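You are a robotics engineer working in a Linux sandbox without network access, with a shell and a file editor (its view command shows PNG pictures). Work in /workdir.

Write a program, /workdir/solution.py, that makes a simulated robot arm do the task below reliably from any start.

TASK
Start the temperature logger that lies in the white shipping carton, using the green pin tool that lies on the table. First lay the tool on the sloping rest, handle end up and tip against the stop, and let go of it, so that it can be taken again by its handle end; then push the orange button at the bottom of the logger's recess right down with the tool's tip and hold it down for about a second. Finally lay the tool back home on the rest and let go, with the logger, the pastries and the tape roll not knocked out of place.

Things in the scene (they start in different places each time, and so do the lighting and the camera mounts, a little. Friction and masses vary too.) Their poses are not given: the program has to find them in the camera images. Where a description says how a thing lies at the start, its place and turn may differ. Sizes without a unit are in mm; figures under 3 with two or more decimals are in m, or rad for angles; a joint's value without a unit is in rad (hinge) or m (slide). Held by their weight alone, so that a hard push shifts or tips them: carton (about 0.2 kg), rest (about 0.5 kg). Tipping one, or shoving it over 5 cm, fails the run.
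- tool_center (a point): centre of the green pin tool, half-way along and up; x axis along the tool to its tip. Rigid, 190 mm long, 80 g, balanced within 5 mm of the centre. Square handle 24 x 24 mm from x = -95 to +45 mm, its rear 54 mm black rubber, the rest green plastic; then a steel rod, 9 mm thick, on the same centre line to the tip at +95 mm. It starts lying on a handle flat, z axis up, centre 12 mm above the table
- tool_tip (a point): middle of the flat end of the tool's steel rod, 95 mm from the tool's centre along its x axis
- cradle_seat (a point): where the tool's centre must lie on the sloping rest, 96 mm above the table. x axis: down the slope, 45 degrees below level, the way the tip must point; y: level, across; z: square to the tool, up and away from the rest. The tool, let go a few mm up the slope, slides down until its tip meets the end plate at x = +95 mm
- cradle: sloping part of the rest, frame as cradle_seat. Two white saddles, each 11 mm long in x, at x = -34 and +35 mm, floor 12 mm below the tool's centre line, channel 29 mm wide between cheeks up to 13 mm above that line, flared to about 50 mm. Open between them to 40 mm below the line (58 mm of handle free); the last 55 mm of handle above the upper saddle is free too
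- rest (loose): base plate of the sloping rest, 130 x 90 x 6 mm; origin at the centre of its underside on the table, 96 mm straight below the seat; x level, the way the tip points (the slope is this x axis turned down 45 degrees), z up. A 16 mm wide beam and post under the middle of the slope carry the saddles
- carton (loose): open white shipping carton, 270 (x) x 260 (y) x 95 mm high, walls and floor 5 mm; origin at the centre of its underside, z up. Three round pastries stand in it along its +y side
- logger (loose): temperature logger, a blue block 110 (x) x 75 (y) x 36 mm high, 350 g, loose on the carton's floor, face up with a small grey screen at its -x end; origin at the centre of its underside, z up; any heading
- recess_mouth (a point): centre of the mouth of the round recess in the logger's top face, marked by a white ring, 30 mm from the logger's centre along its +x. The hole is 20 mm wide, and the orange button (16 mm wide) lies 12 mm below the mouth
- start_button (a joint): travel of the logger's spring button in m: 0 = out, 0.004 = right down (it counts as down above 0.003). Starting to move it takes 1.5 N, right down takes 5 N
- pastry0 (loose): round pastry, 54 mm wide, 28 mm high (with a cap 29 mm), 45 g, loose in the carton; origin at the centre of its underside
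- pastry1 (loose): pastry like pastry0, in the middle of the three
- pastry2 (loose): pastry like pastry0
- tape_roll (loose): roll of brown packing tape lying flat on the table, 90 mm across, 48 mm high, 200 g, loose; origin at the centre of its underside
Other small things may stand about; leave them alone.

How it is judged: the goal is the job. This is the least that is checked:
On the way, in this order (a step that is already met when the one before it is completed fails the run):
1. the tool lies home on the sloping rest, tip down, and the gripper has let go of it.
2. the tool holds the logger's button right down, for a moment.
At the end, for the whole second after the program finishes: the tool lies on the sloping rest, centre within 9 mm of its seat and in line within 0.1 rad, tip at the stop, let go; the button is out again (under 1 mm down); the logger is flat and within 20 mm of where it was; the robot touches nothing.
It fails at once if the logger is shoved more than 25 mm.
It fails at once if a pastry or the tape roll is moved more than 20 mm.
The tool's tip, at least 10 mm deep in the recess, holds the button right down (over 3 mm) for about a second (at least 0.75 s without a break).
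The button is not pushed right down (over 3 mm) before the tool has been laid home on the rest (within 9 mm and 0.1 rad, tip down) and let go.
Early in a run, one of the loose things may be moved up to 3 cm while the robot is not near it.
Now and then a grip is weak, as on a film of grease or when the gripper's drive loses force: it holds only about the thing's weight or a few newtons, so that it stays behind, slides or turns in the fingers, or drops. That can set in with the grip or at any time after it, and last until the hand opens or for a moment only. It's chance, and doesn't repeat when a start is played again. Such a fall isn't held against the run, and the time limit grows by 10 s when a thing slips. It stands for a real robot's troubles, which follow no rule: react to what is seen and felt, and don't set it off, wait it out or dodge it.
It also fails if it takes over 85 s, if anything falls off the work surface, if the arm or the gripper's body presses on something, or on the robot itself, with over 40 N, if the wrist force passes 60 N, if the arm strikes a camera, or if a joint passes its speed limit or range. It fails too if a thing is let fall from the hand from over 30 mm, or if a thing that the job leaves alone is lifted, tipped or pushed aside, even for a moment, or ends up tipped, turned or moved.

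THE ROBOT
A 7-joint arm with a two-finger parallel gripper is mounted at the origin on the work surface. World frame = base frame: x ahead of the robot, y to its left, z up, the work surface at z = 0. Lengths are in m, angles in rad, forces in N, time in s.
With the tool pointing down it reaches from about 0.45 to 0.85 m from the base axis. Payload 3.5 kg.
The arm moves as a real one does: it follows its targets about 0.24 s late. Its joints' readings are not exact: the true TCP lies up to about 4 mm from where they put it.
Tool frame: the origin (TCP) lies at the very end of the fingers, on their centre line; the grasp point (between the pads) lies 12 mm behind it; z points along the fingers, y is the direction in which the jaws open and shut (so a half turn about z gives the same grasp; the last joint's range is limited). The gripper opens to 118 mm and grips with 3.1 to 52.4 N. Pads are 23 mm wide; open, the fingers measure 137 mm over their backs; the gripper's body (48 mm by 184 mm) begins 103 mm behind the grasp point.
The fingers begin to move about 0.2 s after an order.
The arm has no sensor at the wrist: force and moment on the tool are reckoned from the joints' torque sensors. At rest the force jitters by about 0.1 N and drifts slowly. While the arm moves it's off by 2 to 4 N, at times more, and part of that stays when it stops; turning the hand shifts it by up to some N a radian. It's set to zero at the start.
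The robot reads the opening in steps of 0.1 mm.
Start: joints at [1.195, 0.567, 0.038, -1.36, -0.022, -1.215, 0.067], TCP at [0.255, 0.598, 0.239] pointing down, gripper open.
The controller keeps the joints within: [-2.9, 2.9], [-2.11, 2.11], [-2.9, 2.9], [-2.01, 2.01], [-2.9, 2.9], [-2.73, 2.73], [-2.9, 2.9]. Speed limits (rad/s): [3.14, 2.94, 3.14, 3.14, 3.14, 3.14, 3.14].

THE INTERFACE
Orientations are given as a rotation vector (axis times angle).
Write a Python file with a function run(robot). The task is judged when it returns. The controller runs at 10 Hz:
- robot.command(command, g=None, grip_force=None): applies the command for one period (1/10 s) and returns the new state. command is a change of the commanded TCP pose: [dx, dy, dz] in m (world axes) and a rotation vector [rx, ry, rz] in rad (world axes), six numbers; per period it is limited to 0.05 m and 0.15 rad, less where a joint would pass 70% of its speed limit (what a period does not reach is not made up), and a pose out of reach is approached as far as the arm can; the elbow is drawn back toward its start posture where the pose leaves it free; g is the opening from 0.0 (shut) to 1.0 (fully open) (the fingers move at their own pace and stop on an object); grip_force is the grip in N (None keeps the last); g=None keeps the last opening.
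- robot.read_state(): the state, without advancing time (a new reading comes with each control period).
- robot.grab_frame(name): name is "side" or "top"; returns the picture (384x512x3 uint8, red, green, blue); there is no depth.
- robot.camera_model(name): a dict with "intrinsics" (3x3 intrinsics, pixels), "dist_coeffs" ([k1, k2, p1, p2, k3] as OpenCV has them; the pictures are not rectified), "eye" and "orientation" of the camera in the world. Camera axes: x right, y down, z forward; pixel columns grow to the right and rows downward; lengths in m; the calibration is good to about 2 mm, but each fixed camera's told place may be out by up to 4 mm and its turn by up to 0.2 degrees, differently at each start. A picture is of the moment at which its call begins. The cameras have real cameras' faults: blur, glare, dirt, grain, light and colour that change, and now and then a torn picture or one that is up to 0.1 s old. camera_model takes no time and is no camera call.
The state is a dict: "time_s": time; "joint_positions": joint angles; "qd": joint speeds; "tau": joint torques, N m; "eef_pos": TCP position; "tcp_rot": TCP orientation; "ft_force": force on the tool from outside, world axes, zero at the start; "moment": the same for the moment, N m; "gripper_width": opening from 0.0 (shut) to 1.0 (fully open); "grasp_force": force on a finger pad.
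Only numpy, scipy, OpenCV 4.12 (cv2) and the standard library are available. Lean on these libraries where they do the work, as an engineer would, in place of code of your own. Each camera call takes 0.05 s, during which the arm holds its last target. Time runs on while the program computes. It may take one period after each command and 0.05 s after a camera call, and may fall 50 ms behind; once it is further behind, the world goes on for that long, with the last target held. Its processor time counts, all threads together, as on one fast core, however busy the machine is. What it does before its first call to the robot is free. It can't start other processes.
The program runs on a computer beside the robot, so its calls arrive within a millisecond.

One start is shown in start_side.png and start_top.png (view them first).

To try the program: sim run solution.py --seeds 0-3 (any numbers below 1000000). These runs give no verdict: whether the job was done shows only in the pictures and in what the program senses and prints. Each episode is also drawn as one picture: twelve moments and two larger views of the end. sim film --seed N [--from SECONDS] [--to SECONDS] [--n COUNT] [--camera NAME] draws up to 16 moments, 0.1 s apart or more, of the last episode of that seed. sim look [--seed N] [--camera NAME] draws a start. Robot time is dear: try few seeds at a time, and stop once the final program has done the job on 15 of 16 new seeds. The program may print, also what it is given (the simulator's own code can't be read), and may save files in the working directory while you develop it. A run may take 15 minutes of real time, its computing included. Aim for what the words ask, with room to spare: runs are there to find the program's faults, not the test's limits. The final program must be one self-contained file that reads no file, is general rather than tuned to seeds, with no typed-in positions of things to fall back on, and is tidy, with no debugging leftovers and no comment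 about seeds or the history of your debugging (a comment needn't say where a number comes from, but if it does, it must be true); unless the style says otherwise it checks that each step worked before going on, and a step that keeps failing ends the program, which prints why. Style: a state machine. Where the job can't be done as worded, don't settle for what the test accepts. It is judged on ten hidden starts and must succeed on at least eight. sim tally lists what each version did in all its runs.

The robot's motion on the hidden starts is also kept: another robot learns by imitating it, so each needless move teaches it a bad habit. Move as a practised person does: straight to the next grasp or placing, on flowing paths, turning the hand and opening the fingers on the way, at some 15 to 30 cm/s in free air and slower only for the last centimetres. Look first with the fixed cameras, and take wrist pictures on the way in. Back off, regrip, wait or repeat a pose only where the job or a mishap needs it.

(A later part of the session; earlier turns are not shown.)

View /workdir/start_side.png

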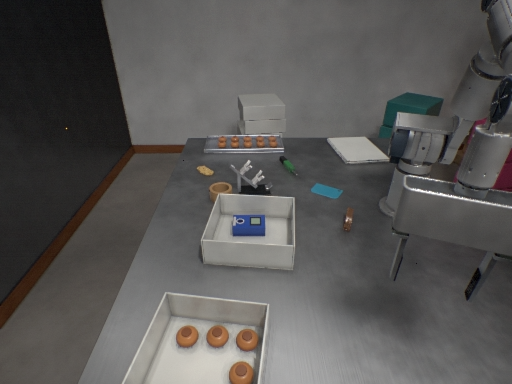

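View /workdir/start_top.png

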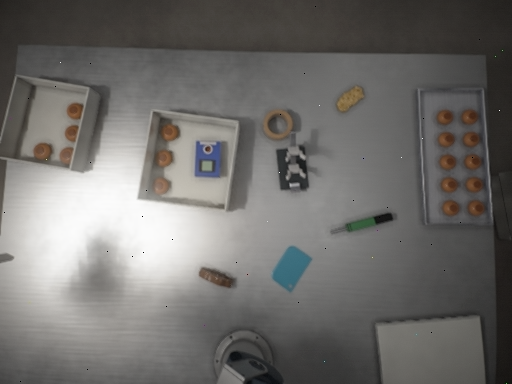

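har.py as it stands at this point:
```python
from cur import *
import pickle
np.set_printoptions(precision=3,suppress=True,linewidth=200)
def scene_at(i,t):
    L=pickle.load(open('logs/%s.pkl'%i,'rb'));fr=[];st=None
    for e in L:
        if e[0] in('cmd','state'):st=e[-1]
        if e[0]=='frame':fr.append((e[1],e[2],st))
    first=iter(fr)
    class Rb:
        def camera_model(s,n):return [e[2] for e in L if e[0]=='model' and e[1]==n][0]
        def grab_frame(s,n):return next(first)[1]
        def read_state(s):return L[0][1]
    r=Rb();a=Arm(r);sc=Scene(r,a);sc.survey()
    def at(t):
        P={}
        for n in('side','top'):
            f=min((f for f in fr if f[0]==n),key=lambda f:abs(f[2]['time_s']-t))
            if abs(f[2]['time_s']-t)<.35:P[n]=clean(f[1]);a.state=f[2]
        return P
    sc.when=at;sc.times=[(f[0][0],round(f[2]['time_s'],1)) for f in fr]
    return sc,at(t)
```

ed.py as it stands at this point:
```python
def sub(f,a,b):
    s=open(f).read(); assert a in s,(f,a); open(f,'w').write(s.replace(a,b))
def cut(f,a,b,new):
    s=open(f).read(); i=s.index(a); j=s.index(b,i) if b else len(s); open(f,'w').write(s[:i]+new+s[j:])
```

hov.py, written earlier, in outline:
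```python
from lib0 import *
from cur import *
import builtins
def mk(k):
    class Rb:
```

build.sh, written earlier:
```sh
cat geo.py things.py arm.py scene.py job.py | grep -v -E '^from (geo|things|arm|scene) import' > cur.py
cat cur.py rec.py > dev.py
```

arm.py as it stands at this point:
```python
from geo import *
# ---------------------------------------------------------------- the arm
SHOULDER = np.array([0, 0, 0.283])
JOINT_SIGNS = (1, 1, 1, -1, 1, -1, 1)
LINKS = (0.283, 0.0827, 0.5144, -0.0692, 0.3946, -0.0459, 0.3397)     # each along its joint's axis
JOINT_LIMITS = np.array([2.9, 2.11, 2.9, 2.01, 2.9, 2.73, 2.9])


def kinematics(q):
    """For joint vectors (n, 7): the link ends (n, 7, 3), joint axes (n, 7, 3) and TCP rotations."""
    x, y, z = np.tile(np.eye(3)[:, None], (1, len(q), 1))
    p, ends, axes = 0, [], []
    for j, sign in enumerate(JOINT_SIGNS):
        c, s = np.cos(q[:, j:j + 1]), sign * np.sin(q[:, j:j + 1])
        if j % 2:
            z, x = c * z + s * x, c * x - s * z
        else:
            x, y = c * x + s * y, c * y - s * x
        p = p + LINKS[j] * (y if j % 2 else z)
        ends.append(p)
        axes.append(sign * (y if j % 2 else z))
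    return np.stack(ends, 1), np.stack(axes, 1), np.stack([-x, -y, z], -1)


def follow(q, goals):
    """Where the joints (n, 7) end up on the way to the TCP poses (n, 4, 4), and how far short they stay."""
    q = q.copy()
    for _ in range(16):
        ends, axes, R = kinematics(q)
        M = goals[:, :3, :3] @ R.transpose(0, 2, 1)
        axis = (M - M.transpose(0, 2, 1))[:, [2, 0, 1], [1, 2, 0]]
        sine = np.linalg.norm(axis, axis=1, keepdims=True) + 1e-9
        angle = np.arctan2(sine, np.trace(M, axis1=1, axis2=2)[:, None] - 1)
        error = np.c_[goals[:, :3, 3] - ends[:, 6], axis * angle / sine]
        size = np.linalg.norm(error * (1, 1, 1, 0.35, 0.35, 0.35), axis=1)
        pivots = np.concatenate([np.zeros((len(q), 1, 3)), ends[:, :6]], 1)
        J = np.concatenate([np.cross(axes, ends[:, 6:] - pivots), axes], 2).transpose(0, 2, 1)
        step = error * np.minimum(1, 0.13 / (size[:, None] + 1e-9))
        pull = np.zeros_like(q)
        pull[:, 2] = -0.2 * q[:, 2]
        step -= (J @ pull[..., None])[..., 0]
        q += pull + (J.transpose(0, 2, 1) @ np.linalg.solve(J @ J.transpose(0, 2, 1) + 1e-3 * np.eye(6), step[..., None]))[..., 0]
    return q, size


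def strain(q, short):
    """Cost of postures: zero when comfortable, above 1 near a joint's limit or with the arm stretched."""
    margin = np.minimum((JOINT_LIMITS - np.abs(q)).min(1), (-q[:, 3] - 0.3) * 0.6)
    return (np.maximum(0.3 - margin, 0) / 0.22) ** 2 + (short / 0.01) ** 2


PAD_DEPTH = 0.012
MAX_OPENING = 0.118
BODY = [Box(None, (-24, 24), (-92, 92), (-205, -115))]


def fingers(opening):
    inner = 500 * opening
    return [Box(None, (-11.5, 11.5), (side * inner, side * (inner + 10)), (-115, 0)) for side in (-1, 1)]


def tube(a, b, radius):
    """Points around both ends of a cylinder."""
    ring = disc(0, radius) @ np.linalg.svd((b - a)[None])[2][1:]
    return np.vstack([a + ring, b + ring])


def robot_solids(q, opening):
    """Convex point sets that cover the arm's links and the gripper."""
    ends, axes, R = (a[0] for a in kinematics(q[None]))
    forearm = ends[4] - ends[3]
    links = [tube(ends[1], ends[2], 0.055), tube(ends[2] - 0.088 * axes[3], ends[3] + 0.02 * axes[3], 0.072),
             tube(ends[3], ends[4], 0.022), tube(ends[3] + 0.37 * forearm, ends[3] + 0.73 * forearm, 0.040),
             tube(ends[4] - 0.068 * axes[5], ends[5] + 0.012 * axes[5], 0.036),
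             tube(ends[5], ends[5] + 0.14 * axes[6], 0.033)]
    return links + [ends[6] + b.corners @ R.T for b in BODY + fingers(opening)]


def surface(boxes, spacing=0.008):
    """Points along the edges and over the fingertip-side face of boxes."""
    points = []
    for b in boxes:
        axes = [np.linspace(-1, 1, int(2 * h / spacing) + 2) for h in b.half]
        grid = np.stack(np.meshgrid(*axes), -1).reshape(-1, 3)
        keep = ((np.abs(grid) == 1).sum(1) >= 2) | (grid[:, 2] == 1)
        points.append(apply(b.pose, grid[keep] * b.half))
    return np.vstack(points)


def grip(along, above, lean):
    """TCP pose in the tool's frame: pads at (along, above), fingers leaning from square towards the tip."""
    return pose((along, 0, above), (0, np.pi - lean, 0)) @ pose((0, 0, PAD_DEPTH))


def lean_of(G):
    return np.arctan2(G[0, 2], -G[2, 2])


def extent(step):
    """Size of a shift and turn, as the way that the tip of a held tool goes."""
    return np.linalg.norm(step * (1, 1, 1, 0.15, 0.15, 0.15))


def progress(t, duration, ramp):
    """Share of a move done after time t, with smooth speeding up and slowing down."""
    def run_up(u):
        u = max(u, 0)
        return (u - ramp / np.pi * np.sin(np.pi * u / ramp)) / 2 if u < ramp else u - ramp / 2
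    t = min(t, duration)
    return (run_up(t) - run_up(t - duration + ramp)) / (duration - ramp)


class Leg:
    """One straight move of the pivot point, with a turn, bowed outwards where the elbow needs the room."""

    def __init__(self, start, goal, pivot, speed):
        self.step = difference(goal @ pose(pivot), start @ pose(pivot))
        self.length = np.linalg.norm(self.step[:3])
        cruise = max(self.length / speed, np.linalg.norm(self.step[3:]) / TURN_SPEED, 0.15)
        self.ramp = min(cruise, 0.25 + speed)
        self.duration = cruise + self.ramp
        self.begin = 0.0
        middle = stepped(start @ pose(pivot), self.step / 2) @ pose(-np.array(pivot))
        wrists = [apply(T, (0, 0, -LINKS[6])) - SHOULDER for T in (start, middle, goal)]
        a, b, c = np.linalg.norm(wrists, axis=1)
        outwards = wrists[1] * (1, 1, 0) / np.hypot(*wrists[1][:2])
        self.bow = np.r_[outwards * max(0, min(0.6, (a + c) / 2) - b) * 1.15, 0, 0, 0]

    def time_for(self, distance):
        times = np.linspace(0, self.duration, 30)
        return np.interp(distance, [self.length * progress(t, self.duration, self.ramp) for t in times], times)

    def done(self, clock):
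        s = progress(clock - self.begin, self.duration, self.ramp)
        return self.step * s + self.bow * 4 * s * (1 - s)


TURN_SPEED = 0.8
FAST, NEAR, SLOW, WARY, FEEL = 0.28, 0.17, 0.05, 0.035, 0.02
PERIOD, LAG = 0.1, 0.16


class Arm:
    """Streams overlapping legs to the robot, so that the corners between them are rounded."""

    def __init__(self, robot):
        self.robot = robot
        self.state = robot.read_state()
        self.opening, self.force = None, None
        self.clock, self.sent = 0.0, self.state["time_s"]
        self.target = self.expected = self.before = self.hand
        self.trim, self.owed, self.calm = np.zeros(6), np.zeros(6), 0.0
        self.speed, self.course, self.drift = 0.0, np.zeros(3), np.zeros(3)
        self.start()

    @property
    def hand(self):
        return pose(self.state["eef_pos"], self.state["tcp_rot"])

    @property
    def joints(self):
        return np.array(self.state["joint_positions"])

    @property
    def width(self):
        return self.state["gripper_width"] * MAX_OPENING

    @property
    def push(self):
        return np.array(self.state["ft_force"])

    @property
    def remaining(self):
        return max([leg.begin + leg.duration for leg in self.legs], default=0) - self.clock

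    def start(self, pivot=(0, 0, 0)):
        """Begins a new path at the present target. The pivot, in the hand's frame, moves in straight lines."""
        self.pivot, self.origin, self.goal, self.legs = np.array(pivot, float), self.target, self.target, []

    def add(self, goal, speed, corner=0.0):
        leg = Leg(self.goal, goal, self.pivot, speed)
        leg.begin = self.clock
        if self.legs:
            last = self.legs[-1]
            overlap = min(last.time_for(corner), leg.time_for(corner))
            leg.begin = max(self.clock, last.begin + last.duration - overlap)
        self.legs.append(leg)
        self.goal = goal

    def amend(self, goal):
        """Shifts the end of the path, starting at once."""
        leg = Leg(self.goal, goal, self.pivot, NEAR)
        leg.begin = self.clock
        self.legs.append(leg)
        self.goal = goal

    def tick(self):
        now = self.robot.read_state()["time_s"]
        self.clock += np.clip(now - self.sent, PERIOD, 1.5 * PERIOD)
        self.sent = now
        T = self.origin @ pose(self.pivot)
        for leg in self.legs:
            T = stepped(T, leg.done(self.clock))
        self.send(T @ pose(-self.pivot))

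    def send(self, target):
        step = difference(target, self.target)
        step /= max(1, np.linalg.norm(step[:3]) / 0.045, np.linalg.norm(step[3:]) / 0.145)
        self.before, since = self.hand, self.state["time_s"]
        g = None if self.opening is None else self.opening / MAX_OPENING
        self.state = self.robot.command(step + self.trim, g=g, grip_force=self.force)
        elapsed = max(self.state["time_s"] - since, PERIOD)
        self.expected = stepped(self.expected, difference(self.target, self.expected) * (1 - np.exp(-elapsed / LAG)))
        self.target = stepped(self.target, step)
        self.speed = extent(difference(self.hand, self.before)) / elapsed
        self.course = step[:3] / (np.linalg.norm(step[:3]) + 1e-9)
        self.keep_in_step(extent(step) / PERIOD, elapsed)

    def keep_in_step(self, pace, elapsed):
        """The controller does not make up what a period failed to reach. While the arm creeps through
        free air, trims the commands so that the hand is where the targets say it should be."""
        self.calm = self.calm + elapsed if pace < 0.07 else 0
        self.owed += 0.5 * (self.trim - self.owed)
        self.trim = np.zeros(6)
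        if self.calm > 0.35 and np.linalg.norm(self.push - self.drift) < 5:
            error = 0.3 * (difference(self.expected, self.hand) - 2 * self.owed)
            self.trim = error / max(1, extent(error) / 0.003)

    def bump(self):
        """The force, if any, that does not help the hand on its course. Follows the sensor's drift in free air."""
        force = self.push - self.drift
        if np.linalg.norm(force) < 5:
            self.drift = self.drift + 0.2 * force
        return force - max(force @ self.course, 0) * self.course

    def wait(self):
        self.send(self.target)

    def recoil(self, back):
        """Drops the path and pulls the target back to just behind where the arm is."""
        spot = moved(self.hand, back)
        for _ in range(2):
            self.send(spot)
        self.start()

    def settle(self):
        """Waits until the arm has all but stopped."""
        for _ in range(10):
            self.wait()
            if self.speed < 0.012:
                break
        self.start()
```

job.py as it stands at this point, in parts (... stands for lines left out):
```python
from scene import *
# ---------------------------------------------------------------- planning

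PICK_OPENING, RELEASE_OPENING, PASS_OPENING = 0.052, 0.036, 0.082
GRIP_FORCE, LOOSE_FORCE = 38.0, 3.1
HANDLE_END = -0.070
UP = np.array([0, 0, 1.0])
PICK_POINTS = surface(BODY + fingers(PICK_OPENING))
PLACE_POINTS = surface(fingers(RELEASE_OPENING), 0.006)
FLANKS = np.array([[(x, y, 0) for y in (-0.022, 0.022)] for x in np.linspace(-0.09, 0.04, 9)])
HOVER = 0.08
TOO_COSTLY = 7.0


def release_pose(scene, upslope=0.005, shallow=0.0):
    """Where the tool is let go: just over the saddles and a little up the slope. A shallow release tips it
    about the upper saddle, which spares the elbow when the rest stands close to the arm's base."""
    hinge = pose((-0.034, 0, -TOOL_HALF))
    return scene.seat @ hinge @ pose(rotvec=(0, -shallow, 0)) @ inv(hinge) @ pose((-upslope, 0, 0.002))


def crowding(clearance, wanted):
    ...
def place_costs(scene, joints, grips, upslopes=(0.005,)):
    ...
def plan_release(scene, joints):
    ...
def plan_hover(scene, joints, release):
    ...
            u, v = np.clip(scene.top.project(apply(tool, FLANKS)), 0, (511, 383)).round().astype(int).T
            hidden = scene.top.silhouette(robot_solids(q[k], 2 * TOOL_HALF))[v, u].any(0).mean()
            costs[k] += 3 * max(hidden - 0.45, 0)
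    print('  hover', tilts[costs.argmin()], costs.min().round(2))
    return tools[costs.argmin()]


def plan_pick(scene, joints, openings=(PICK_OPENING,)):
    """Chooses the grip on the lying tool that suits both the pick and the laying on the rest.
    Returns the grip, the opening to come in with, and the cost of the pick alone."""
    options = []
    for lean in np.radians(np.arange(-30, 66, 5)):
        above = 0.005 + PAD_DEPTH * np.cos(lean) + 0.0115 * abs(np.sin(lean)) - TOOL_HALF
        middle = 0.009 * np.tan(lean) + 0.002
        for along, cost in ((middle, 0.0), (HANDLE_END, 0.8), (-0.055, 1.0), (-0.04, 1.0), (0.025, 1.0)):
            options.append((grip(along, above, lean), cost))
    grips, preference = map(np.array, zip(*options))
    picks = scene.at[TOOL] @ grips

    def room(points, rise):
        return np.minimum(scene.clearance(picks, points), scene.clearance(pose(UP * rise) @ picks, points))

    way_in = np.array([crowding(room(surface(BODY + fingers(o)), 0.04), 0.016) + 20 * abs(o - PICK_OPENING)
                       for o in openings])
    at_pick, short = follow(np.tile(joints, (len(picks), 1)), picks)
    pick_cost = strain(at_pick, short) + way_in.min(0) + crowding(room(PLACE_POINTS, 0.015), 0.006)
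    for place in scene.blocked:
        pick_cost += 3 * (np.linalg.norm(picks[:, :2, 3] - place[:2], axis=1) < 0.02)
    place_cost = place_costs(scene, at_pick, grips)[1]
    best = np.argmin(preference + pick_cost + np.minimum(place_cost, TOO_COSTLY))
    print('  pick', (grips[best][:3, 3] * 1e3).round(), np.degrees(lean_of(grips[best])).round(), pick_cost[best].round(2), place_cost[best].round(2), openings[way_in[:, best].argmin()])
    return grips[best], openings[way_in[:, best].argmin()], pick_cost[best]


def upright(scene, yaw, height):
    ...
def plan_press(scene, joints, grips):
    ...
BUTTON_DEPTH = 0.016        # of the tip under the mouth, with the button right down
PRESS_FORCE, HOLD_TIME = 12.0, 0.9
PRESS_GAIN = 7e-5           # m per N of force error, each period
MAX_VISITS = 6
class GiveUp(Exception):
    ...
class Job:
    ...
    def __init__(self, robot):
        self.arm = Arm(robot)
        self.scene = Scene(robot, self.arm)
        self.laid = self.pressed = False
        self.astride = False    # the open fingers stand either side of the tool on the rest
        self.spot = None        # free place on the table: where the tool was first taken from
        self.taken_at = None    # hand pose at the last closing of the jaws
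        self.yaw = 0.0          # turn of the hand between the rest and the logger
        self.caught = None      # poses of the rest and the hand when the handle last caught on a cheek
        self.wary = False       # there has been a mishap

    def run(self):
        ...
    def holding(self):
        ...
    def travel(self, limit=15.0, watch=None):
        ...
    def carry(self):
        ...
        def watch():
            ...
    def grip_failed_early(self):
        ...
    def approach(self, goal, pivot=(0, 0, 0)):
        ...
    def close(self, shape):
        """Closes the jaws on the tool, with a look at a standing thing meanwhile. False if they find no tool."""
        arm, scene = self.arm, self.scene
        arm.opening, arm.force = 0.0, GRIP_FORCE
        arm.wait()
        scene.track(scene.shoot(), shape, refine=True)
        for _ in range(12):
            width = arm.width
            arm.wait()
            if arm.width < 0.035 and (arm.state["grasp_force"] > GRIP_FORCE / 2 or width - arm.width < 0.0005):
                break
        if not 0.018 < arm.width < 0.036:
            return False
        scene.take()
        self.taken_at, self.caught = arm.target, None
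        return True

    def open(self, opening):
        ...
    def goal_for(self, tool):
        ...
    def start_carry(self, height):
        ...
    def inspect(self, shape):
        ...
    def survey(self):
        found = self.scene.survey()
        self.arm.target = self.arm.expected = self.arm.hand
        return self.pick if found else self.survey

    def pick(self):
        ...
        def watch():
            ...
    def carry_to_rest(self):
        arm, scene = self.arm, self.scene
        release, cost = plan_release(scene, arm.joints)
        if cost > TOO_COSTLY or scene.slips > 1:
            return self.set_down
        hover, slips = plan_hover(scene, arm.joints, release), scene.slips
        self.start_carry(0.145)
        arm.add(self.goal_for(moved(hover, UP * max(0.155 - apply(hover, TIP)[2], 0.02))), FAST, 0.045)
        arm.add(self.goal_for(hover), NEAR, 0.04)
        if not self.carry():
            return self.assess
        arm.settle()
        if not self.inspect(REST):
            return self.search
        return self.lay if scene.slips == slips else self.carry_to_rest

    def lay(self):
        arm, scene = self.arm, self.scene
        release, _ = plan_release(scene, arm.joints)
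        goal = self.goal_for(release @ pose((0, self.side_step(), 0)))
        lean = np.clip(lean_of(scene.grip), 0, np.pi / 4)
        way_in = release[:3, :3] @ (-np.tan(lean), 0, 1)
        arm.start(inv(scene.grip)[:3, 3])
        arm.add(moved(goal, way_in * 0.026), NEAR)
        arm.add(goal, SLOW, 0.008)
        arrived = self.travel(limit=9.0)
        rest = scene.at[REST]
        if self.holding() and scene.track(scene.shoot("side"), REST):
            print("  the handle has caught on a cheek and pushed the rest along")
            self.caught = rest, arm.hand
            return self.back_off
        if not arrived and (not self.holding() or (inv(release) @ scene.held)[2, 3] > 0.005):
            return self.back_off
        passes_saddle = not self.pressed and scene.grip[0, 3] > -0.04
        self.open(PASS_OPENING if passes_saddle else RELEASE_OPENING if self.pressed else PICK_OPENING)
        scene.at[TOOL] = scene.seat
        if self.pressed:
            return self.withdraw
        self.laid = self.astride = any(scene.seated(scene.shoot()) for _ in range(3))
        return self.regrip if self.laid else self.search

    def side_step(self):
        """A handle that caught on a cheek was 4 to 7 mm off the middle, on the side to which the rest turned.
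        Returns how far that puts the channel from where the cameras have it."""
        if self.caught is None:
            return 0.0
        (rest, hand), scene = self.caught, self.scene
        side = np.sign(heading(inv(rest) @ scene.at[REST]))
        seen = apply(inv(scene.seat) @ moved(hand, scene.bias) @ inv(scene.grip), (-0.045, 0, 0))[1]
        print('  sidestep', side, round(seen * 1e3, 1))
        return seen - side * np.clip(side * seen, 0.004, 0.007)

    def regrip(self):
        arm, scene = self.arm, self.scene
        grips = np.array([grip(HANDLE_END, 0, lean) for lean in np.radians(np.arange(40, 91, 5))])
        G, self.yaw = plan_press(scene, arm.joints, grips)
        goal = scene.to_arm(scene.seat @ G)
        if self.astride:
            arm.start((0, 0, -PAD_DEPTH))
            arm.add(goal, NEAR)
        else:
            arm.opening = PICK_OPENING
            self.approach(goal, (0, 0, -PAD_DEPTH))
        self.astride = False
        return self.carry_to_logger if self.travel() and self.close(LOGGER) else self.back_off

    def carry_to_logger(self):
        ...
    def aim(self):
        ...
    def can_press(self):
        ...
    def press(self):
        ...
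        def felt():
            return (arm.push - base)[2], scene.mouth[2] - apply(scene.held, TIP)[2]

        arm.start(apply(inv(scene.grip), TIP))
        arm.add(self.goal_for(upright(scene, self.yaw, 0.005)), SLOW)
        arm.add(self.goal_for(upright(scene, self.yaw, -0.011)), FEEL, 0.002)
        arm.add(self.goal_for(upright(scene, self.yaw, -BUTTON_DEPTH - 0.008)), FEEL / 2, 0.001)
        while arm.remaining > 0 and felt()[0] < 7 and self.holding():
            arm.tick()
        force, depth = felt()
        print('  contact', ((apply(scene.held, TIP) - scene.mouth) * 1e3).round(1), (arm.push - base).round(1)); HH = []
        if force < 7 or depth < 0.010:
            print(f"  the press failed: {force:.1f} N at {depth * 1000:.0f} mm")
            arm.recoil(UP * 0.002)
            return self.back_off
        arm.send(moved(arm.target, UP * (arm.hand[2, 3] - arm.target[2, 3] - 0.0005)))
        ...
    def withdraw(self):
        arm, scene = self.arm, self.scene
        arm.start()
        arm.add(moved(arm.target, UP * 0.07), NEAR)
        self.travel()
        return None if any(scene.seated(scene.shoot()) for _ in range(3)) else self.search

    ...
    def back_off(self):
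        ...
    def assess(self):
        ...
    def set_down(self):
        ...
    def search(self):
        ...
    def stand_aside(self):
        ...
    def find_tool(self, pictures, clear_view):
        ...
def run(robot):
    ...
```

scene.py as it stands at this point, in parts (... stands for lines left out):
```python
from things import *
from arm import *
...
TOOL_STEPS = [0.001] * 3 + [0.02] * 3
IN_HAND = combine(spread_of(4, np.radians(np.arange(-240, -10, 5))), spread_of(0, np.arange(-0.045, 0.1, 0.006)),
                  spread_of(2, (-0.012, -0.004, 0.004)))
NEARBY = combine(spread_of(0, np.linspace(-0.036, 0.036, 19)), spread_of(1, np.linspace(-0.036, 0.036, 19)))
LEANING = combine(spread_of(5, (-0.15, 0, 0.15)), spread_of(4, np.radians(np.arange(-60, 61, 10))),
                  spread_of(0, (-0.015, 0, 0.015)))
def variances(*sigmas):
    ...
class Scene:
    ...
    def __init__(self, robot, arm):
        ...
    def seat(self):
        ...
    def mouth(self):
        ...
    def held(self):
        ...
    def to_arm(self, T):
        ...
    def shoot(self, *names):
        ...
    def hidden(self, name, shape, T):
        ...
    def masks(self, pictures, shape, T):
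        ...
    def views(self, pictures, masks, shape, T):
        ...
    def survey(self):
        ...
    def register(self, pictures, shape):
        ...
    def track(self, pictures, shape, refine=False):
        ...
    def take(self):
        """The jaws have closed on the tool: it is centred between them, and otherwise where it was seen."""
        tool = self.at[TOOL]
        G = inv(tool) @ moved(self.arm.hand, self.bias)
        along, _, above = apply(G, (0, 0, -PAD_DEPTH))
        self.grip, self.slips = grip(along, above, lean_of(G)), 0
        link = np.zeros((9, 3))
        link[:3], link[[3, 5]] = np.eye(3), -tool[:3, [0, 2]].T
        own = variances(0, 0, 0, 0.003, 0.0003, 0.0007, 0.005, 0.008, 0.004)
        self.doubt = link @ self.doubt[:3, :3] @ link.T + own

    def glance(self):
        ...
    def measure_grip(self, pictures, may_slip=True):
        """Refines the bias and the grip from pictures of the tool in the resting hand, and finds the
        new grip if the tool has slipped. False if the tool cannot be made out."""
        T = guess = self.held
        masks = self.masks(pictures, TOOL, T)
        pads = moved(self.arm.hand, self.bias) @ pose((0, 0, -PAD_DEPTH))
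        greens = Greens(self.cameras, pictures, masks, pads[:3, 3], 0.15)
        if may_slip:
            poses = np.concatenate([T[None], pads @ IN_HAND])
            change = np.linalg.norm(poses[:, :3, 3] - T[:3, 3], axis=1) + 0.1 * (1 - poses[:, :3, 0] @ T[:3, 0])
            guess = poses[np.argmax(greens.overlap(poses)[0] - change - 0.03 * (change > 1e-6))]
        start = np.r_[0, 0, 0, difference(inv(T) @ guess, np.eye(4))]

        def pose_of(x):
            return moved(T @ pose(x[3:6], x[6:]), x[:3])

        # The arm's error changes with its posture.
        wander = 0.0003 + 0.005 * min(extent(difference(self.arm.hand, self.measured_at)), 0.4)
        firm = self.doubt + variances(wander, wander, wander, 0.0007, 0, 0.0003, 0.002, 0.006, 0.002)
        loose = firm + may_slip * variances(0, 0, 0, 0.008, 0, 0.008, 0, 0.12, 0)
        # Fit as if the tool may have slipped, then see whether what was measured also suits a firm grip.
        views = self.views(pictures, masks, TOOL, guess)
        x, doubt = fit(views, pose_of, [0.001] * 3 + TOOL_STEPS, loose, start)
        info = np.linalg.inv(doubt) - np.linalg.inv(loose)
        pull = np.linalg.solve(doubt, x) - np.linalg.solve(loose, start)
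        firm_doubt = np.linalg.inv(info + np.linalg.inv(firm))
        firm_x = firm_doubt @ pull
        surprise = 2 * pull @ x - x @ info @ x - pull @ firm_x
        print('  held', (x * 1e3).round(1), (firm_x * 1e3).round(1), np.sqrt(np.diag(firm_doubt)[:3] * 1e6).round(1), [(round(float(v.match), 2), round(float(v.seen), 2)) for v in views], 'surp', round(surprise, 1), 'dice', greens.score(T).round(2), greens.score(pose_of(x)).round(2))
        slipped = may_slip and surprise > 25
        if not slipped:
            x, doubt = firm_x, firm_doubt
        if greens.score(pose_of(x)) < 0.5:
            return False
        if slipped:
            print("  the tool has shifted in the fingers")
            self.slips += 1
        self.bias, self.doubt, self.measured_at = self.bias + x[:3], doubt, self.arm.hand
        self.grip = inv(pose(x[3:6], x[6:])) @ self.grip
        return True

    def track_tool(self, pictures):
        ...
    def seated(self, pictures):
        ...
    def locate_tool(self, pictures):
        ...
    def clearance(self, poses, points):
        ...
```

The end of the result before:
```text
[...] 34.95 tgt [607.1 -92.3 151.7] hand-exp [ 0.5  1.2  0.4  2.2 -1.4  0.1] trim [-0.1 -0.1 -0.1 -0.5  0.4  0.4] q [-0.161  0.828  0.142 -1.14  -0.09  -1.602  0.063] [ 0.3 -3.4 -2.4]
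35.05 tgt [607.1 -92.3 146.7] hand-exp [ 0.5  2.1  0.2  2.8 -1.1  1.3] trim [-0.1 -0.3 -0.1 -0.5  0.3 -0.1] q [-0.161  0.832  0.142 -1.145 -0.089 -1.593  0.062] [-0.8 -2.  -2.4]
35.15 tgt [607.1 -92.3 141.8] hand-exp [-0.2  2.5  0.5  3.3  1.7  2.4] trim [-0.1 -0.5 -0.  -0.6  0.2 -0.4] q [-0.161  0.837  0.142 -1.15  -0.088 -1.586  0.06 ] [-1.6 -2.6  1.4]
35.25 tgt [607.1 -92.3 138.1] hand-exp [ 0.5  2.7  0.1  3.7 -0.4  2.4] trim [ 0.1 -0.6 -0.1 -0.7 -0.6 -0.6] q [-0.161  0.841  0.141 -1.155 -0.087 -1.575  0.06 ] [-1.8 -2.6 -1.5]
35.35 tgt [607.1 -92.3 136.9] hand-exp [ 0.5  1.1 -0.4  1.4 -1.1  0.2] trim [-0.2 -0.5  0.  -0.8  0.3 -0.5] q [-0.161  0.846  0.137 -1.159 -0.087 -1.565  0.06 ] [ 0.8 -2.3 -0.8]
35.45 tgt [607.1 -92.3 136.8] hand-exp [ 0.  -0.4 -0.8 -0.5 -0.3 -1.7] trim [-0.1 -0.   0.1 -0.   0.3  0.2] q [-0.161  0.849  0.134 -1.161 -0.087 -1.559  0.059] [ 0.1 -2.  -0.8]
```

```bash
cd /workdir && export OPENBLAS_NUM_THREADS=1 && cat > z2.py <<'E'
from har import *
import sys
sc,_=scene_at(sys.argv[1],0);print(sc.times);ims=[]
for a in sys.argv[2:]:
    n={'s':'side','t':'top'}[a[0]];p=sc.when(float(a[1:]))[n];cam=sc.cameras[n];sc.masks({},REST,sc.at[REST])
    o=(cam.project(apply(sc.at[REST],(0,0,.1)))-28).astype(int);z=9
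    c=cv2.resize(p[o[1]:o[1]+56,o[0]:o[0]+56],None,fx=z,fy=z,interpolation=cv2.INTER_CUBIC);c=(255*(c/255)**.7).astype('uint8')
    cv2.putText(c,a,(5,20),0,.7,(0,255,255),2);ims.append(c)
while len(ims)%4:ims.append(ims[0]*0)
cv2.imwrite('a.png',np.vstack([np.hstack(ims[i:i+4]) for i in range(0,len(ims),4)])[...,::-1])
E
python z2.py 44492 s9.1 s10.9 s11.5 s14.6 t9.1 t11.5 t14.6 s40.5
```

View /workdir/a.png

```text
  shifts [array([ 0.37, -0.04]), array([ 0.12, -0.2 ]), array([ 0.24, -0.22])]
[('t', 0.0), ('t', 0.0), ('t', 0.0), ('s', 0.0), ('t', 3.0), ('s', 4.6), ('t', 4.8), ('s', 5.7), ('t', 5.7), ('s', 6.1), ('t', 6.1), ('s', 6.6), ('s', 7.1), ('s', 7.5), ('s', 8.0), ('s', 9.1), ('t', 9.1), ('s', 10.9), ('s', 11.4), ('t', 11.4), ('s', 11.5), ('t', 11.5), ('s', 11.7), ('t', 11.7), ('s', 12.1), ('t', 12.1), ('s', 14.8), ('t', 14.8), ('s', 18.9), ('t', 18.9), ('s', 19.3), ('t', 19.3), ('s', 19.8), ('s', 20.9), ('t', 20.9), ('s', 22.5), ('s', 22.9), ('t', 22.9), ('s', 23.5), ('t', 23.5), ('s', 24.2), ('s', 24.6), ('s', 25.1), ('s', 25.5), ('s', 26.0), ('s', 26.4), ('s', 27.1), ('t', 27.1), ('s', 29.7), ('t', 29.7), ('s', 31.0), ('s', 31.4), ('s', 31.9), ('s', 32.3), ('s', 32.8), ('s', 33.8), ('t', 33.8), ('s', 35.5), ('s', 36.4), ('t', 36.4), ('s', 37.0), ('s', 38.1), ('t', 38.1), ('s', 39.8), ('s', 41.0), ('t', 41.0)]
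Traceback (most recent call last):
  File "/workdir/z2.py", line 5, in <module>
    n={'s':'side','t':'top'}[a[0]];p=sc.when(float(a[1:]))[n];cam=sc.cameras[n];sc.masks({},REST,sc.at[REST])
                                     ~~~~~~~~~~~~~~~~~~~~~^^^
KeyError: 'side'
```

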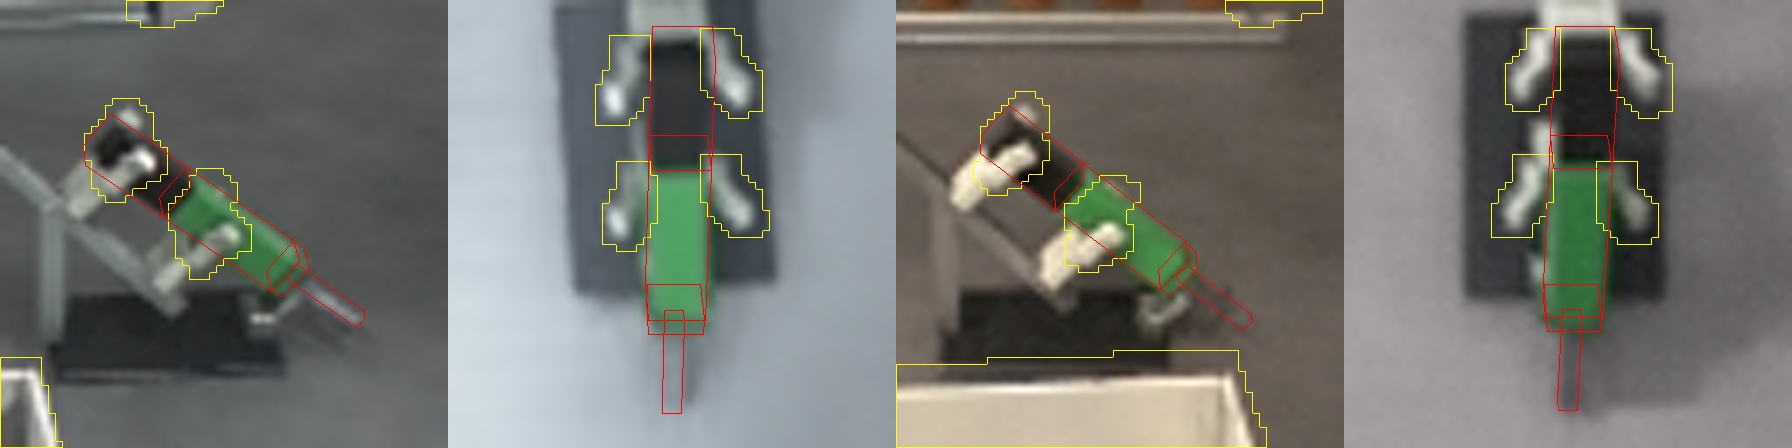

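```bash
cd /workdir && export OPENBLAS_NUM_THREADS=1 && python z2.py 44492 s9.1 s10.9 s11.5 s14.8 t9.1 t11.5 t14.8 s41 >/dev/null
```

View /workdir/a.png

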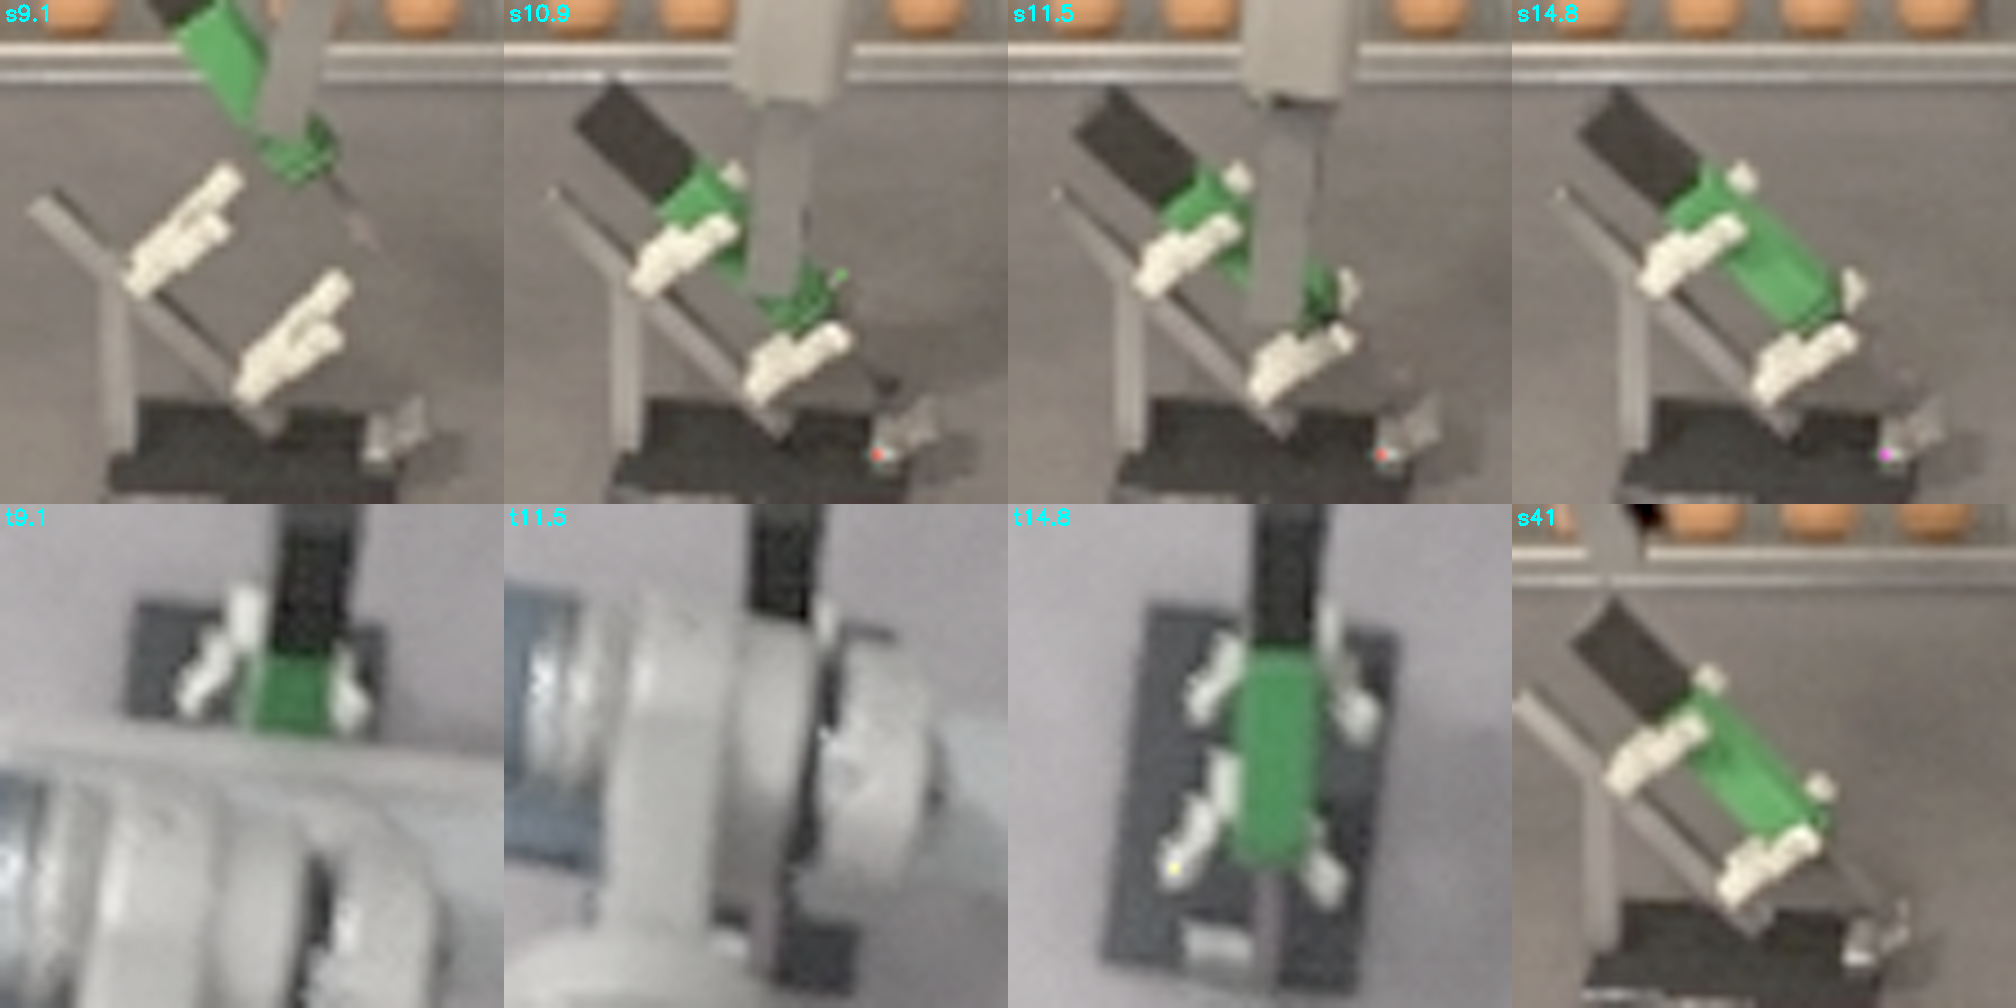

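```bash
cd /workdir && export OPENBLAS_NUM_THREADS=1 && cat > trk3.py <<'E'
import sys
src=open('replay.py').read().split('ims=[]')[0]
exec(src)
f=Arm.send
import builtins;P=builtins.print
tot=np.zeros(6);last=[0];mm=[9,0]
def g(s,t):
    tot[:]+=s.trim;f(s,t)
    mm[0]=min(mm[0],(JOINT_LIMITS-np.abs(s.joints)).min());mm[1]=max(mm[1],np.abs(s.state['qd']).max())
    if s.state['time_s']>last[0]+2:last[0]=s.state['time_s'];P('%.1f'%last[0],(tot*1e3).round(1),np.round(mm,2),s.joints[3].round(2));mm[:]=9,0
Arm.send=g
cur.print=lambda *a,**k:None
try: run(R())
except End: pass
E
for i in 15106 44492 21565; do python trk3.py $i; echo; done
```

```text
2.0 [-0.  -0.  -0.2 -0.3  0.1 -0. ] [0.35 0.55] -1.66
4.1 [-0.  -0.  -0.2 -0.3  0.1 -0. ] [0.31 0.64] -1.18
6.2 [-0.  -0.  -0.2 -0.3  0.1 -0. ] [0.69 0.95] -0.53
8.3 [-0.1 -0.1  0.  -0.1  0.5 -0.2] [0.69 0.6 ] -0.73
10.6 [-0.5 -0.5 -1.3  1.   2.6 -1.8] [0.23 0.73] -1.78
12.6 [-0.6 -0.1 -2.  -1.1  4.2 -0.1] [0.06 0.62] -1.95
14.7 [ 0.7 -0.3 -0.1 -0.5  1.2  0.1] [0.04 0.89] -1.49
16.8 [ 0.4  0.1 -0.4  0.2 -0.8  1.3] [0.56 0.49] -1.21
19.0 [-0.5 -0.8 -1.2 -1.   2.7  0.1] [0.75 0.45] -1.26
21.1 [-0.2 -0.2 -1.  -0.   1.6  0.3] [0.71 0.06] -1.3
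23.1 [-0.2 -0.2 -1.  -0.   1.6  0.3] [0.71 0.53] -1.12
25.4 [ 0.1  0.3 -0.8  0.7  0.5  1. ] [0.69 0.48] -1.32
27.4 [-0.2 -0.2 -0.5  0.   1.4  0.4] [0.63 0.21] -1.38

2.1 [-0.  -0.  -0.2 -0.3  0.1  0. ] [0.39 0.45] -1.62
4.2 [-0.  -0.  -0.2 -0.3  0.1  0. ] [0.38 0.98] -0.93
6.3 [-0.1 -0.1 -0.1 -0.2  0.8  0.1] [0.65 1.05] -0.72
8.4 [-0.1 -0.1 -0.1 -0.2  0.8  0.1] [0.2  1.11] -1.81
10.5 [ 0.3 -0.2 -1.3 -0.4 -1.3  0.7] [0.09 0.55] -1.85
12.5 [-0.7 -0.  -0.5  0.3  1.  -0.2] [0.15 0.21] -1.85
14.6 [-0.7 -0.  -0.5  0.3  1.  -0.2] [0.17 0.53] -1.37
16.7 [-0.4 -0.5 -0.6 -0.1  0.9 -0.7] [0.68 0.37] -1.33
18.8 [-0.4 -0.1 -1.2  0.5  1.4  0.1] [0.7  0.37] -1.23
20.9 [-0.3  0.  -1.3  0.3  1.5  1.3] [0.78 0.54] -1.16
22.9 [-0.2 -0.9 -0.5 -1.7  1.3  0.2] [0.75 0.36] -1.26
25.0 [-0.2 -0.5 -0.4 -0.6 -0.2 -0. ] [0.75 0.79] -1.16
27.1 [-0.3 -0.1 -0.5  0.2  0.2  1.1] [0.41 1.32] -1.6
29.1 [-0.2 -0.2 -0.8  1.1 -0.3  0.5] [0.35 0.1 ] -1.66
31.2 [-0.2 -0.2 -1.   1.2 -0.1  0.5] [0.35 0.51] -1.58
33.3 [-0.2 -0.2 -1.   1.2 -0.1  0.5] [0.46 1.18] -1.09
35.4 [-0.5 -1.2 -1.2 -1.6 -0.3 -1.1] [0.85 0.31] -1.16
37.4 [-0.3 -0.7 -0.7 -0.1 -0.4  0. ] [0.85 0.42] -1.11
39.4 [-0.  -0.2 -1.9  0.6 -1.6  0.7] [0.81 0.38] -1.1

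2.0 [-0.  -0.  -0.2 -0.3  0.1  0. ] [0.38 0.38] -1.63
4.1 [-0.  -0.  -0.2 -0.3  0.1  0. ] [0.32 0.57] -1.32
6.4 [-0.5 -0.7  0.1 -0.3  1.1 -0.8] [0.75 0.73] -1.0
8.5 [-0.5 -0.7  0.1 -0.3  1.1 -0.8] [0.26 0.9 ] -1.75
10.6 [ 0.3 -0.1 -1.  -0.5 -0.9 -0.3] [0.15 0.6 ] -1.79
12.6 [-0.4 -0.5 -0.5 -1.6  2.   0.1] [0.2  1.33] -1.27
14.8 [-0.1 -0.5 -0.5 -1.8 -0.9 -0.6] [0.69 0.85] -1.32
16.8 [-0.3 -0.4 -0.9 -0.7  0.7  0. ] [0.33 1.27] -1.68
18.9 [-0.2 -0.5 -1.   0.2  0.5 -1. ] [0.27 0.11] -1.74
21.0 [-0.2 -0.5 -1.   0.2  0.6 -1. ] [0.27 0.81] -1.57
23.1 [-0.2 -0.2 -0.8  0.8  0.  -1.7] [0.47 1.2 ] -0.99
25.2 [-0.3 -1.3 -0.6 -1.6  0.2 -0.8] [0.91 0.32] -1.08
```

```bash
cd /workdir && export OPENBLAS_NUM_THREADS=1 && python - <<'E'
from ed import *
sub('arm.py','PERIOD, LAG = 0.1, 0.16','PERIOD = 0.1')
sub('arm.py','''        self.target = self.expected = self.before = self.hand
        self.trim, self.owed, self.calm = np.zeros(6), np.zeros(6), 0.0
''','''        self.target = self.before = self.hand
        self.strained = False       # the arm has been at a limit, so the controller's target may have fallen behind
''')
cut('arm.py','        self.state = self.robot.command(step + self.trim','    def bump','''        self.state = self.robot.command(step, g=g, grip_force=self.force)
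        self.target = stepped(self.target, step)
        self.speed = extent(difference(self.hand, self.before)) / max(self.state["time_s"] - since, PERIOD)
        self.course = step[:3] / (np.linalg.norm(step[:3]) + 1e-9)
        q = self.joints
        self.strained |= (JOINT_LIMITS - np.abs(q)).min() < 0.015 or q[3] > -0.25 or np.abs(self.state["qd"]).max() > 1.8

''')
cut('arm.py','    def settle',None,'''    def settle(self):
        """Waits until the arm has all but stopped. The controller does not make up what it failed to reach,
        so after a strained move the target is taken anew from where the hand comes to rest."""
        for _ in range(10):
            self.wait()
            if self.speed < 0.015:
                break
        if self.strained or extent(difference(self.hand, self.target)) > 0.007:
            for _ in range(5):
                self.wait()
            print('  RESYNC', (difference(self.hand, self.target) * 1e3).round(1))
            self.target, self.strained = self.hand, False
        self.start()
''')
sub('job.py','''        found = self.scene.survey()
        self.arm.target = self.arm.expected = self.arm.hand
        return self.pick if found else self.survey''','''        return self.pick if self.scene.survey() else self.survey''')
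sub('job.py','0.052, 0.036, 0.082','0.052, 0.044, 0.088')
sub('job.py','PLACE_POINTS = surface(fingers(RELEASE_OPENING), 0.006)','PLACE_POINTS = surface(fingers(0.028), 0.006)')
cut('job.py','def release_pose','def plan_pick','''def way_in(scene, side, upslope):
    """Tool poses that lead into the saddles; the last is where it is let go. The channel is barely wider than
    the handle and catches it if it comes in flat and off centre. So the tool is rolled to one side, dips its
    low edge between the cheeks, and moves that edge towards its cheek before the other edge follows."""
    return np.array([scene.seat @ pose((-upslope, side * y, z), (-side * ROLL, 0, 0))
                     for y, z in ((-0.0028, 0.026), (0.0056, 0.009), (0.002, 0.0055))])


def crowding(clearance, wanted):
    return (np.maximum(wanted - clearance, 0) / (0.4 * wanted)) ** 2


def lay_costs(scene, joints, grips, options):
    """Costs of laying the tool with each grip, the arm coming from the matching joints, by each way in."""
    ways = np.array([way_in(scene, *option) for option in options])
    first, last = ((ways[:, k] @ grips[:, None]).reshape(-1, 4, 4) for k in (0, -1))
    cost = strain(*follow(np.repeat(joints, len(options), 0), first)) + crowding(scene.clearance(last, PLACE_POINTS), 0.009)
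    return cost.reshape(len(grips), -1)


def plan_lay(scene, joints, side):
    """The best way in for the held tool, rolled to the given side, and its cost."""
    upslopes = np.array([0.0035, 0.005, 0.0065, 0.008])
    costs = lay_costs(scene, joints[None], scene.grip[None], [(side, u) for u in upslopes])[0] + 60 * np.abs(upslopes - 0.005)
    return way_in(scene, side, upslopes[costs.argmin()]), costs.min()


def plan_hover(scene, joints):
    """Chooses the side to roll to, and a tool pose just over the rest that is tilted no further than it
    takes for the top camera to see it past the arm. Returns both, and the cost of the laying."""
    tilts = np.array([(roll, pitch) for roll in (0, -0.15, 0.15, -0.3, 0.3) for pitch in (0, -0.25, 0.15)])
    plans = {side: plan_lay(scene, joints, side) for side in (-1, 1)}
    options = [(side, stepped(way[0], np.r_[UP * HOVER, scene.at[REST][:3, :2] @ tilt]), cost + np.linalg.norm(tilt))
               for side, (way, cost) in plans.items() for tilt in tilts]
    sides, tools, costs = map(np.array, zip(*options))
    q, short = follow(np.tile(joints, (len(tools), 1)), tools @ scene.grip)
    costs += strain(q, short) / 4
    best, least = 0, np.inf
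    for k in np.argsort(costs):
        if costs[k] < least:
            u, v = np.clip(scene.top.project(apply(tools[k], FLANKS)), 0, (511, 383)).round().astype(int).T
            hidden = scene.top.silhouette(robot_solids(q[k], 2 * TOOL_HALF))[v, u].any(0).mean()
            least, best = min((least, best), (costs[k] + 3 * max(hidden - 0.45, 0), k))
    print('  hover', sides[best], tilts[best % len(tilts)], round(least - costs[best], 2), [round(float(c), 2) for _, c in plans.values()])
    return sides[best], tools[best], plans[sides[best]][1]


''')
sub('job.py','HOVER = 0.08\n','HOVER, ROLL = 0.055, 0.3\n')
sub('job.py','place_cost = place_costs(scene, at_pick, grips)[1]','place_cost = lay_costs(scene, at_pick, grips, [(-1, 0.005), (1, 0.005)]).min(1)')
sub('job.py','''        release, cost = plan_release(scene, arm.joints)
        if cost > TOO_COSTLY or scene.slips > 1:
            return self.set_down
        hover, slips = plan_hover(scene, arm.joints, release), scene.slips
''','''        self.side, hover, cost = plan_hover(scene, arm.joints)
        slips = scene.slips
        if cost > TOO_COSTLY or slips > 1:
            return self.set_down
''')
cut('job.py','    def lay(self)','        passes_saddle','''    def lay(self):
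        arm, scene = self.arm, self.scene
        way, _ = plan_lay(scene, arm.joints, self.side)
        above, dipped, home = (self.goal_for(moved(T, scene.seat[:3, 1] * self.sidestep)) for T in way)
        arm.start(inv(scene.grip)[:3, 3])
        arm.add(above, NEAR)
        arm.add(dipped, SLOW, 0.005)
        arm.add(home, SLOW, 0.0005)
        if not self.travel(limit=12.0) and (not self.holding() or (inv(way[-1]) @ scene.held)[2, 3] > 0.004):
            return self.back_off
        rest = scene.at[REST]
        scene.track(scene.shoot("side"), REST)
        shove = inv(rest) @ scene.at[REST]
        if shove[0, 3] < -0.004:
            # The rest turns towards the side on which it is pushed.
            print("  the handle has caught on a cheek and pushed the rest along")
            self.sidestep = np.clip(self.sidestep - 0.003 * np.sign(heading(shove)), -0.006, 0.006)
            return self.back_off
''')
cut('job.py','    def side_step','    def regrip','')
sub('job.py',"        self.caught = None      # poses of the rest and the hand when the handle last caught on a cheek\n","        self.side = 1           # to which the tool is rolled for laying\n        self.sidestep = 0.0     # correction across the channel, after the handle has caught on a cheek\n")
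sub('job.py',"self.taken_at, self.caught = arm.target, None","self.taken_at, self.sidestep = arm.target, 0.0")
sub('job.py','''        arm.add(moved(arm.target, UP * 0.07), NEAR)
''','''        jaws = arm.target[:3, 1]
        arm.add(moved(arm.target, (UP - jaws[2] * jaws) * 0.07), NEAR)
''')
sub('job.py','12.0, 0.9','12.0, 0.8')
sub('job.py','''            arm.recoil(UP * 0.002)
            return self.back_off''','''            arm.recoil(UP * 0.002)
            scene.slips += force < 7
            return self.back_off''')
sub('scene.py','''        slipped = may_slip and surprise > 25
        if not slipped:
''','''        if surprise < 25:
''')
sub('scene.py','        if slipped:\n','        if np.linalg.norm(x[3:6]) > 0.016 or abs(x[7]) > 0.08:\n')
sub('scene.py','own = variances(0, 0, 0, 0.003,','own = variances(0, 0, 0, 0.004,')
E
sh build.sh; cat > hov3.py <<'E'
from hov import *
import time
for k in range(20):
    sc=mk(k);t=time.time();print(k,end='');G,_,_=plan_pick(sc,q0);t1=time.time()-t;q1,_=follow(q0[None],(sc.at[TOOL]@G)[None]);sc.grip=G
    t=time.time();s,T,c=plan_hover(sc,q1[0]);t2=time.time()-t
    q2,_=follow(q1,(way_in(sc,s,.005)[0]@G)[None])
    sc.grip,yaw=plan_press(sc,q2[0],np.array([grip(HANDLE_END,0,l) for l in np.radians(np.arange(40,91,5))]))
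    q3,_=follow(q2,(upright(sc,yaw,0)@sc.grip)[None]);plan_hover(sc,q3[0]);print('  q4 %.2f t %.2f %.2f|'%(q2[0,3],t1,t2))
E
python hov3.py | tr -d '\n' | tr '|' '\n'
```

```text
0  pick [-63.   0.  -0.] 35.0 0.19 0.48 0.052  hover 1 [-0.1 -0.2] 0.0 [2.68, 0.48]  press 70.0 -60.0 0.32  hover -1 [0.1 0. ] 0.0 [0.0, 0.0]  q4 -1.86 t 0.12 0.03
1  pick [-62.   0.   0.] 40.0 0.26 1.03 0.052  hover 1 [-0.3 -0.2] 0.0 [3.47, 1.03]  press 90.0 20.0 0.36  hover 1 [0. 0.] 0.0 [0.0, 0.0]  q4 -1.93 t 0.16 0.03
2  pick [15.  0. -0.] 35.0 0.0 0.0 0.052  hover 1 [-0.1  0. ] 0.0 [0.63, 0.0]  press 75.0 -80.0 0.39  hover -1 [0. 0.] 0.0 [0.0, 0.0]  q4 -1.72 t 0.10 0.03
3  pick [17.  0.  0.] 40.0 0.4 0.32 0.052  hover 1 [-0.1  0. ] 0.0 [0.69, 0.32]  press 70.0 -60.0 0.31  hover -1 [0.1 0. ] 0.0 [0.0, 0.0]  q4 -1.83 t 0.10 0.03
4  pick [17.  0.  0.] 40.0 0.0 0.21 0.052  hover -1 [0.1 0. ] 0.0 [0.21, 0.4]  press 70.0 -40.0 0.26  hover -1 [0.1 0. ] 0.0 [0.0, 0.0]  q4 -1.80 t 0.10 0.03
5  pick [-62.   0.   1.] 45.0 0.28 0.2 0.052  hover -1 [0. 0.] 0.0 [0.2, 0.21]  press 75.0 -40.0 0.23  hover 1 [-0.1  0. ] 0.0 [0.0, 0.0]  q4 -1.81 t 0.10 0.02
6  pick [-61.   0.   2.] 50.0 0.0 0.0 0.052  hover -1 [0. 0.] 0.0 [0.06, 0.0]  press 70.0 -60.0 0.31  hover -1 [0. 0.] 0.0 [0.0, 0.0]  q4 -1.77 t 0.10 0.03
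7  pick [-60.   0.   2.] 55.0 0.17 0.16 0.052  hover 1 [0. 0.] 0.0 [0.47, 0.16]  press 70.0 -80.0 0.4  hover 1 [-0.1  0. ] 0.0 [0.0, 0.0]  q4 -1.80 t 0.11 0.03
8  pick [15.  0. -0.] 35.0 0.0 0.0 0.052  hover 1 [-0.1  0. ] 0.0 [0.0, 0.0]  press 65.0 -60.0 0.42  hover -1 [0.1 0. ] 0.0 [0.0, 0.0]  q4 -1.63 t 0.10 0.03
9  pick [15.  0. -0.] 35.0 0.0 0.01 0.052  hover 1 [-0.1  0. ] 0.0 [0.68, 0.01]  press 65.0 -60.0 0.33  hover -1 [0. 0.] 0.0 [0.0, 0.0]  q4 -1.73 t 0.10 0.03
10  pick [17.  0.  0.] 40.0 0.0 0.99 0.052  hover 1 [0. 0.] 0.0 [4.45, 0.99]  press 70.0 -60.0 0.34  hover -1 [0. 0.] 0.0 [0.0, 0.0]  q4 -1.93 t 0.11 0.03
11  pick [19.  0.  1.] 45.0 0.0 0.63 0.052  hover 1 [-0.3  0.1] 0.0 [0.94, 0.63]  press 65.0 -60.0 0.33  hover -1 [0. 0.] 0.0 [0.0, 0.0]  q4 -1.83 t 0.10 0.05
12  pick [15.  0. -0.] 35.0 0.0 0.0 0.052  hover 1 [0. 0.] 0.0 [0.08, 0.0]  press 60.0 -100.0 0.52  hover -1 [0. 0.] 0.0 [0.0, 0.0]  q4 -1.52 t 0.10 0.03
13  pick [17.  0.  0.] 40.0 0.0 0.43 0.052  hover 1 [-0.1  0. ] 0.0 [1.36, 0.43]  press 45.0 -80.0 0.47  hover -1 [0. 0.] 0.0 [0.0, 0.0]  q4 -1.85 t 0.10 0.03
14  pick [-59.   0.   3.] 65.0 0.0 0.0 0.052  hover 1 [-0.1  0. ] 0.0 [0.01, 0.0]  press 70.0 -80.0 0.4  hover -1 [0.1 0. ] 0.0 [0.0, 0.0]  q4 -1.67 t 0.11 0.03
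15  pick [15.  0. -0.] 35.0 0.0 0.0 0.052  hover 1 [-0.1  0. ] 0.0 [0.49, 0.0]  press 65.0 -60.0 0.33  hover -1 [0. 0.] 0.0 [0.0, 0.0]  q4 -1.71 t 0.10 0.03
16  pick [-65.   0.  -2.] 25.0 0.0 0.0 0.052  hover 1 [ 0.  -0.2] 0.0 [0.0, 0.0]  press 50.0 -80.0 0.47  hover -1 [0. 0.] 0.0 [0.0, 0.0]  q4 -1.49 t 0.13 0.04
17  pick [-62.   0.   1.] 45.0 0.0 0.01 0.052  hover -1 [0. 0.] 0.0 [0.13, 0.01]  press 60.0 -40.0 0.27  hover -1 [0.1 0. ] 0.0 [0.0, 0.0]  q4 -1.79 t 0.16 0.04
18  pick [19.  0.  1.] 45.0 0.12 2.36 0.052  hover 1 [-0.1  0. ] 0.0 [4.05, 2.36]  press 65.0 -20.0 0.15  hover 1 [-0.1  0. ] 0.0 [0.0, 0.0]  q4 -2.02 t 0.15 0.03
19  pick [19.  0.  1.] 45.0 0.01 0.81 0.052  hover 1 [-0.1  0. ] 0.0 [1.89, 0.81]  press 80.0 -60.0 0.29  hover -1 [0.1 0. ] 0.0 [0.0, 0.0]  q4 -1.86 t 0.11 0.04
```

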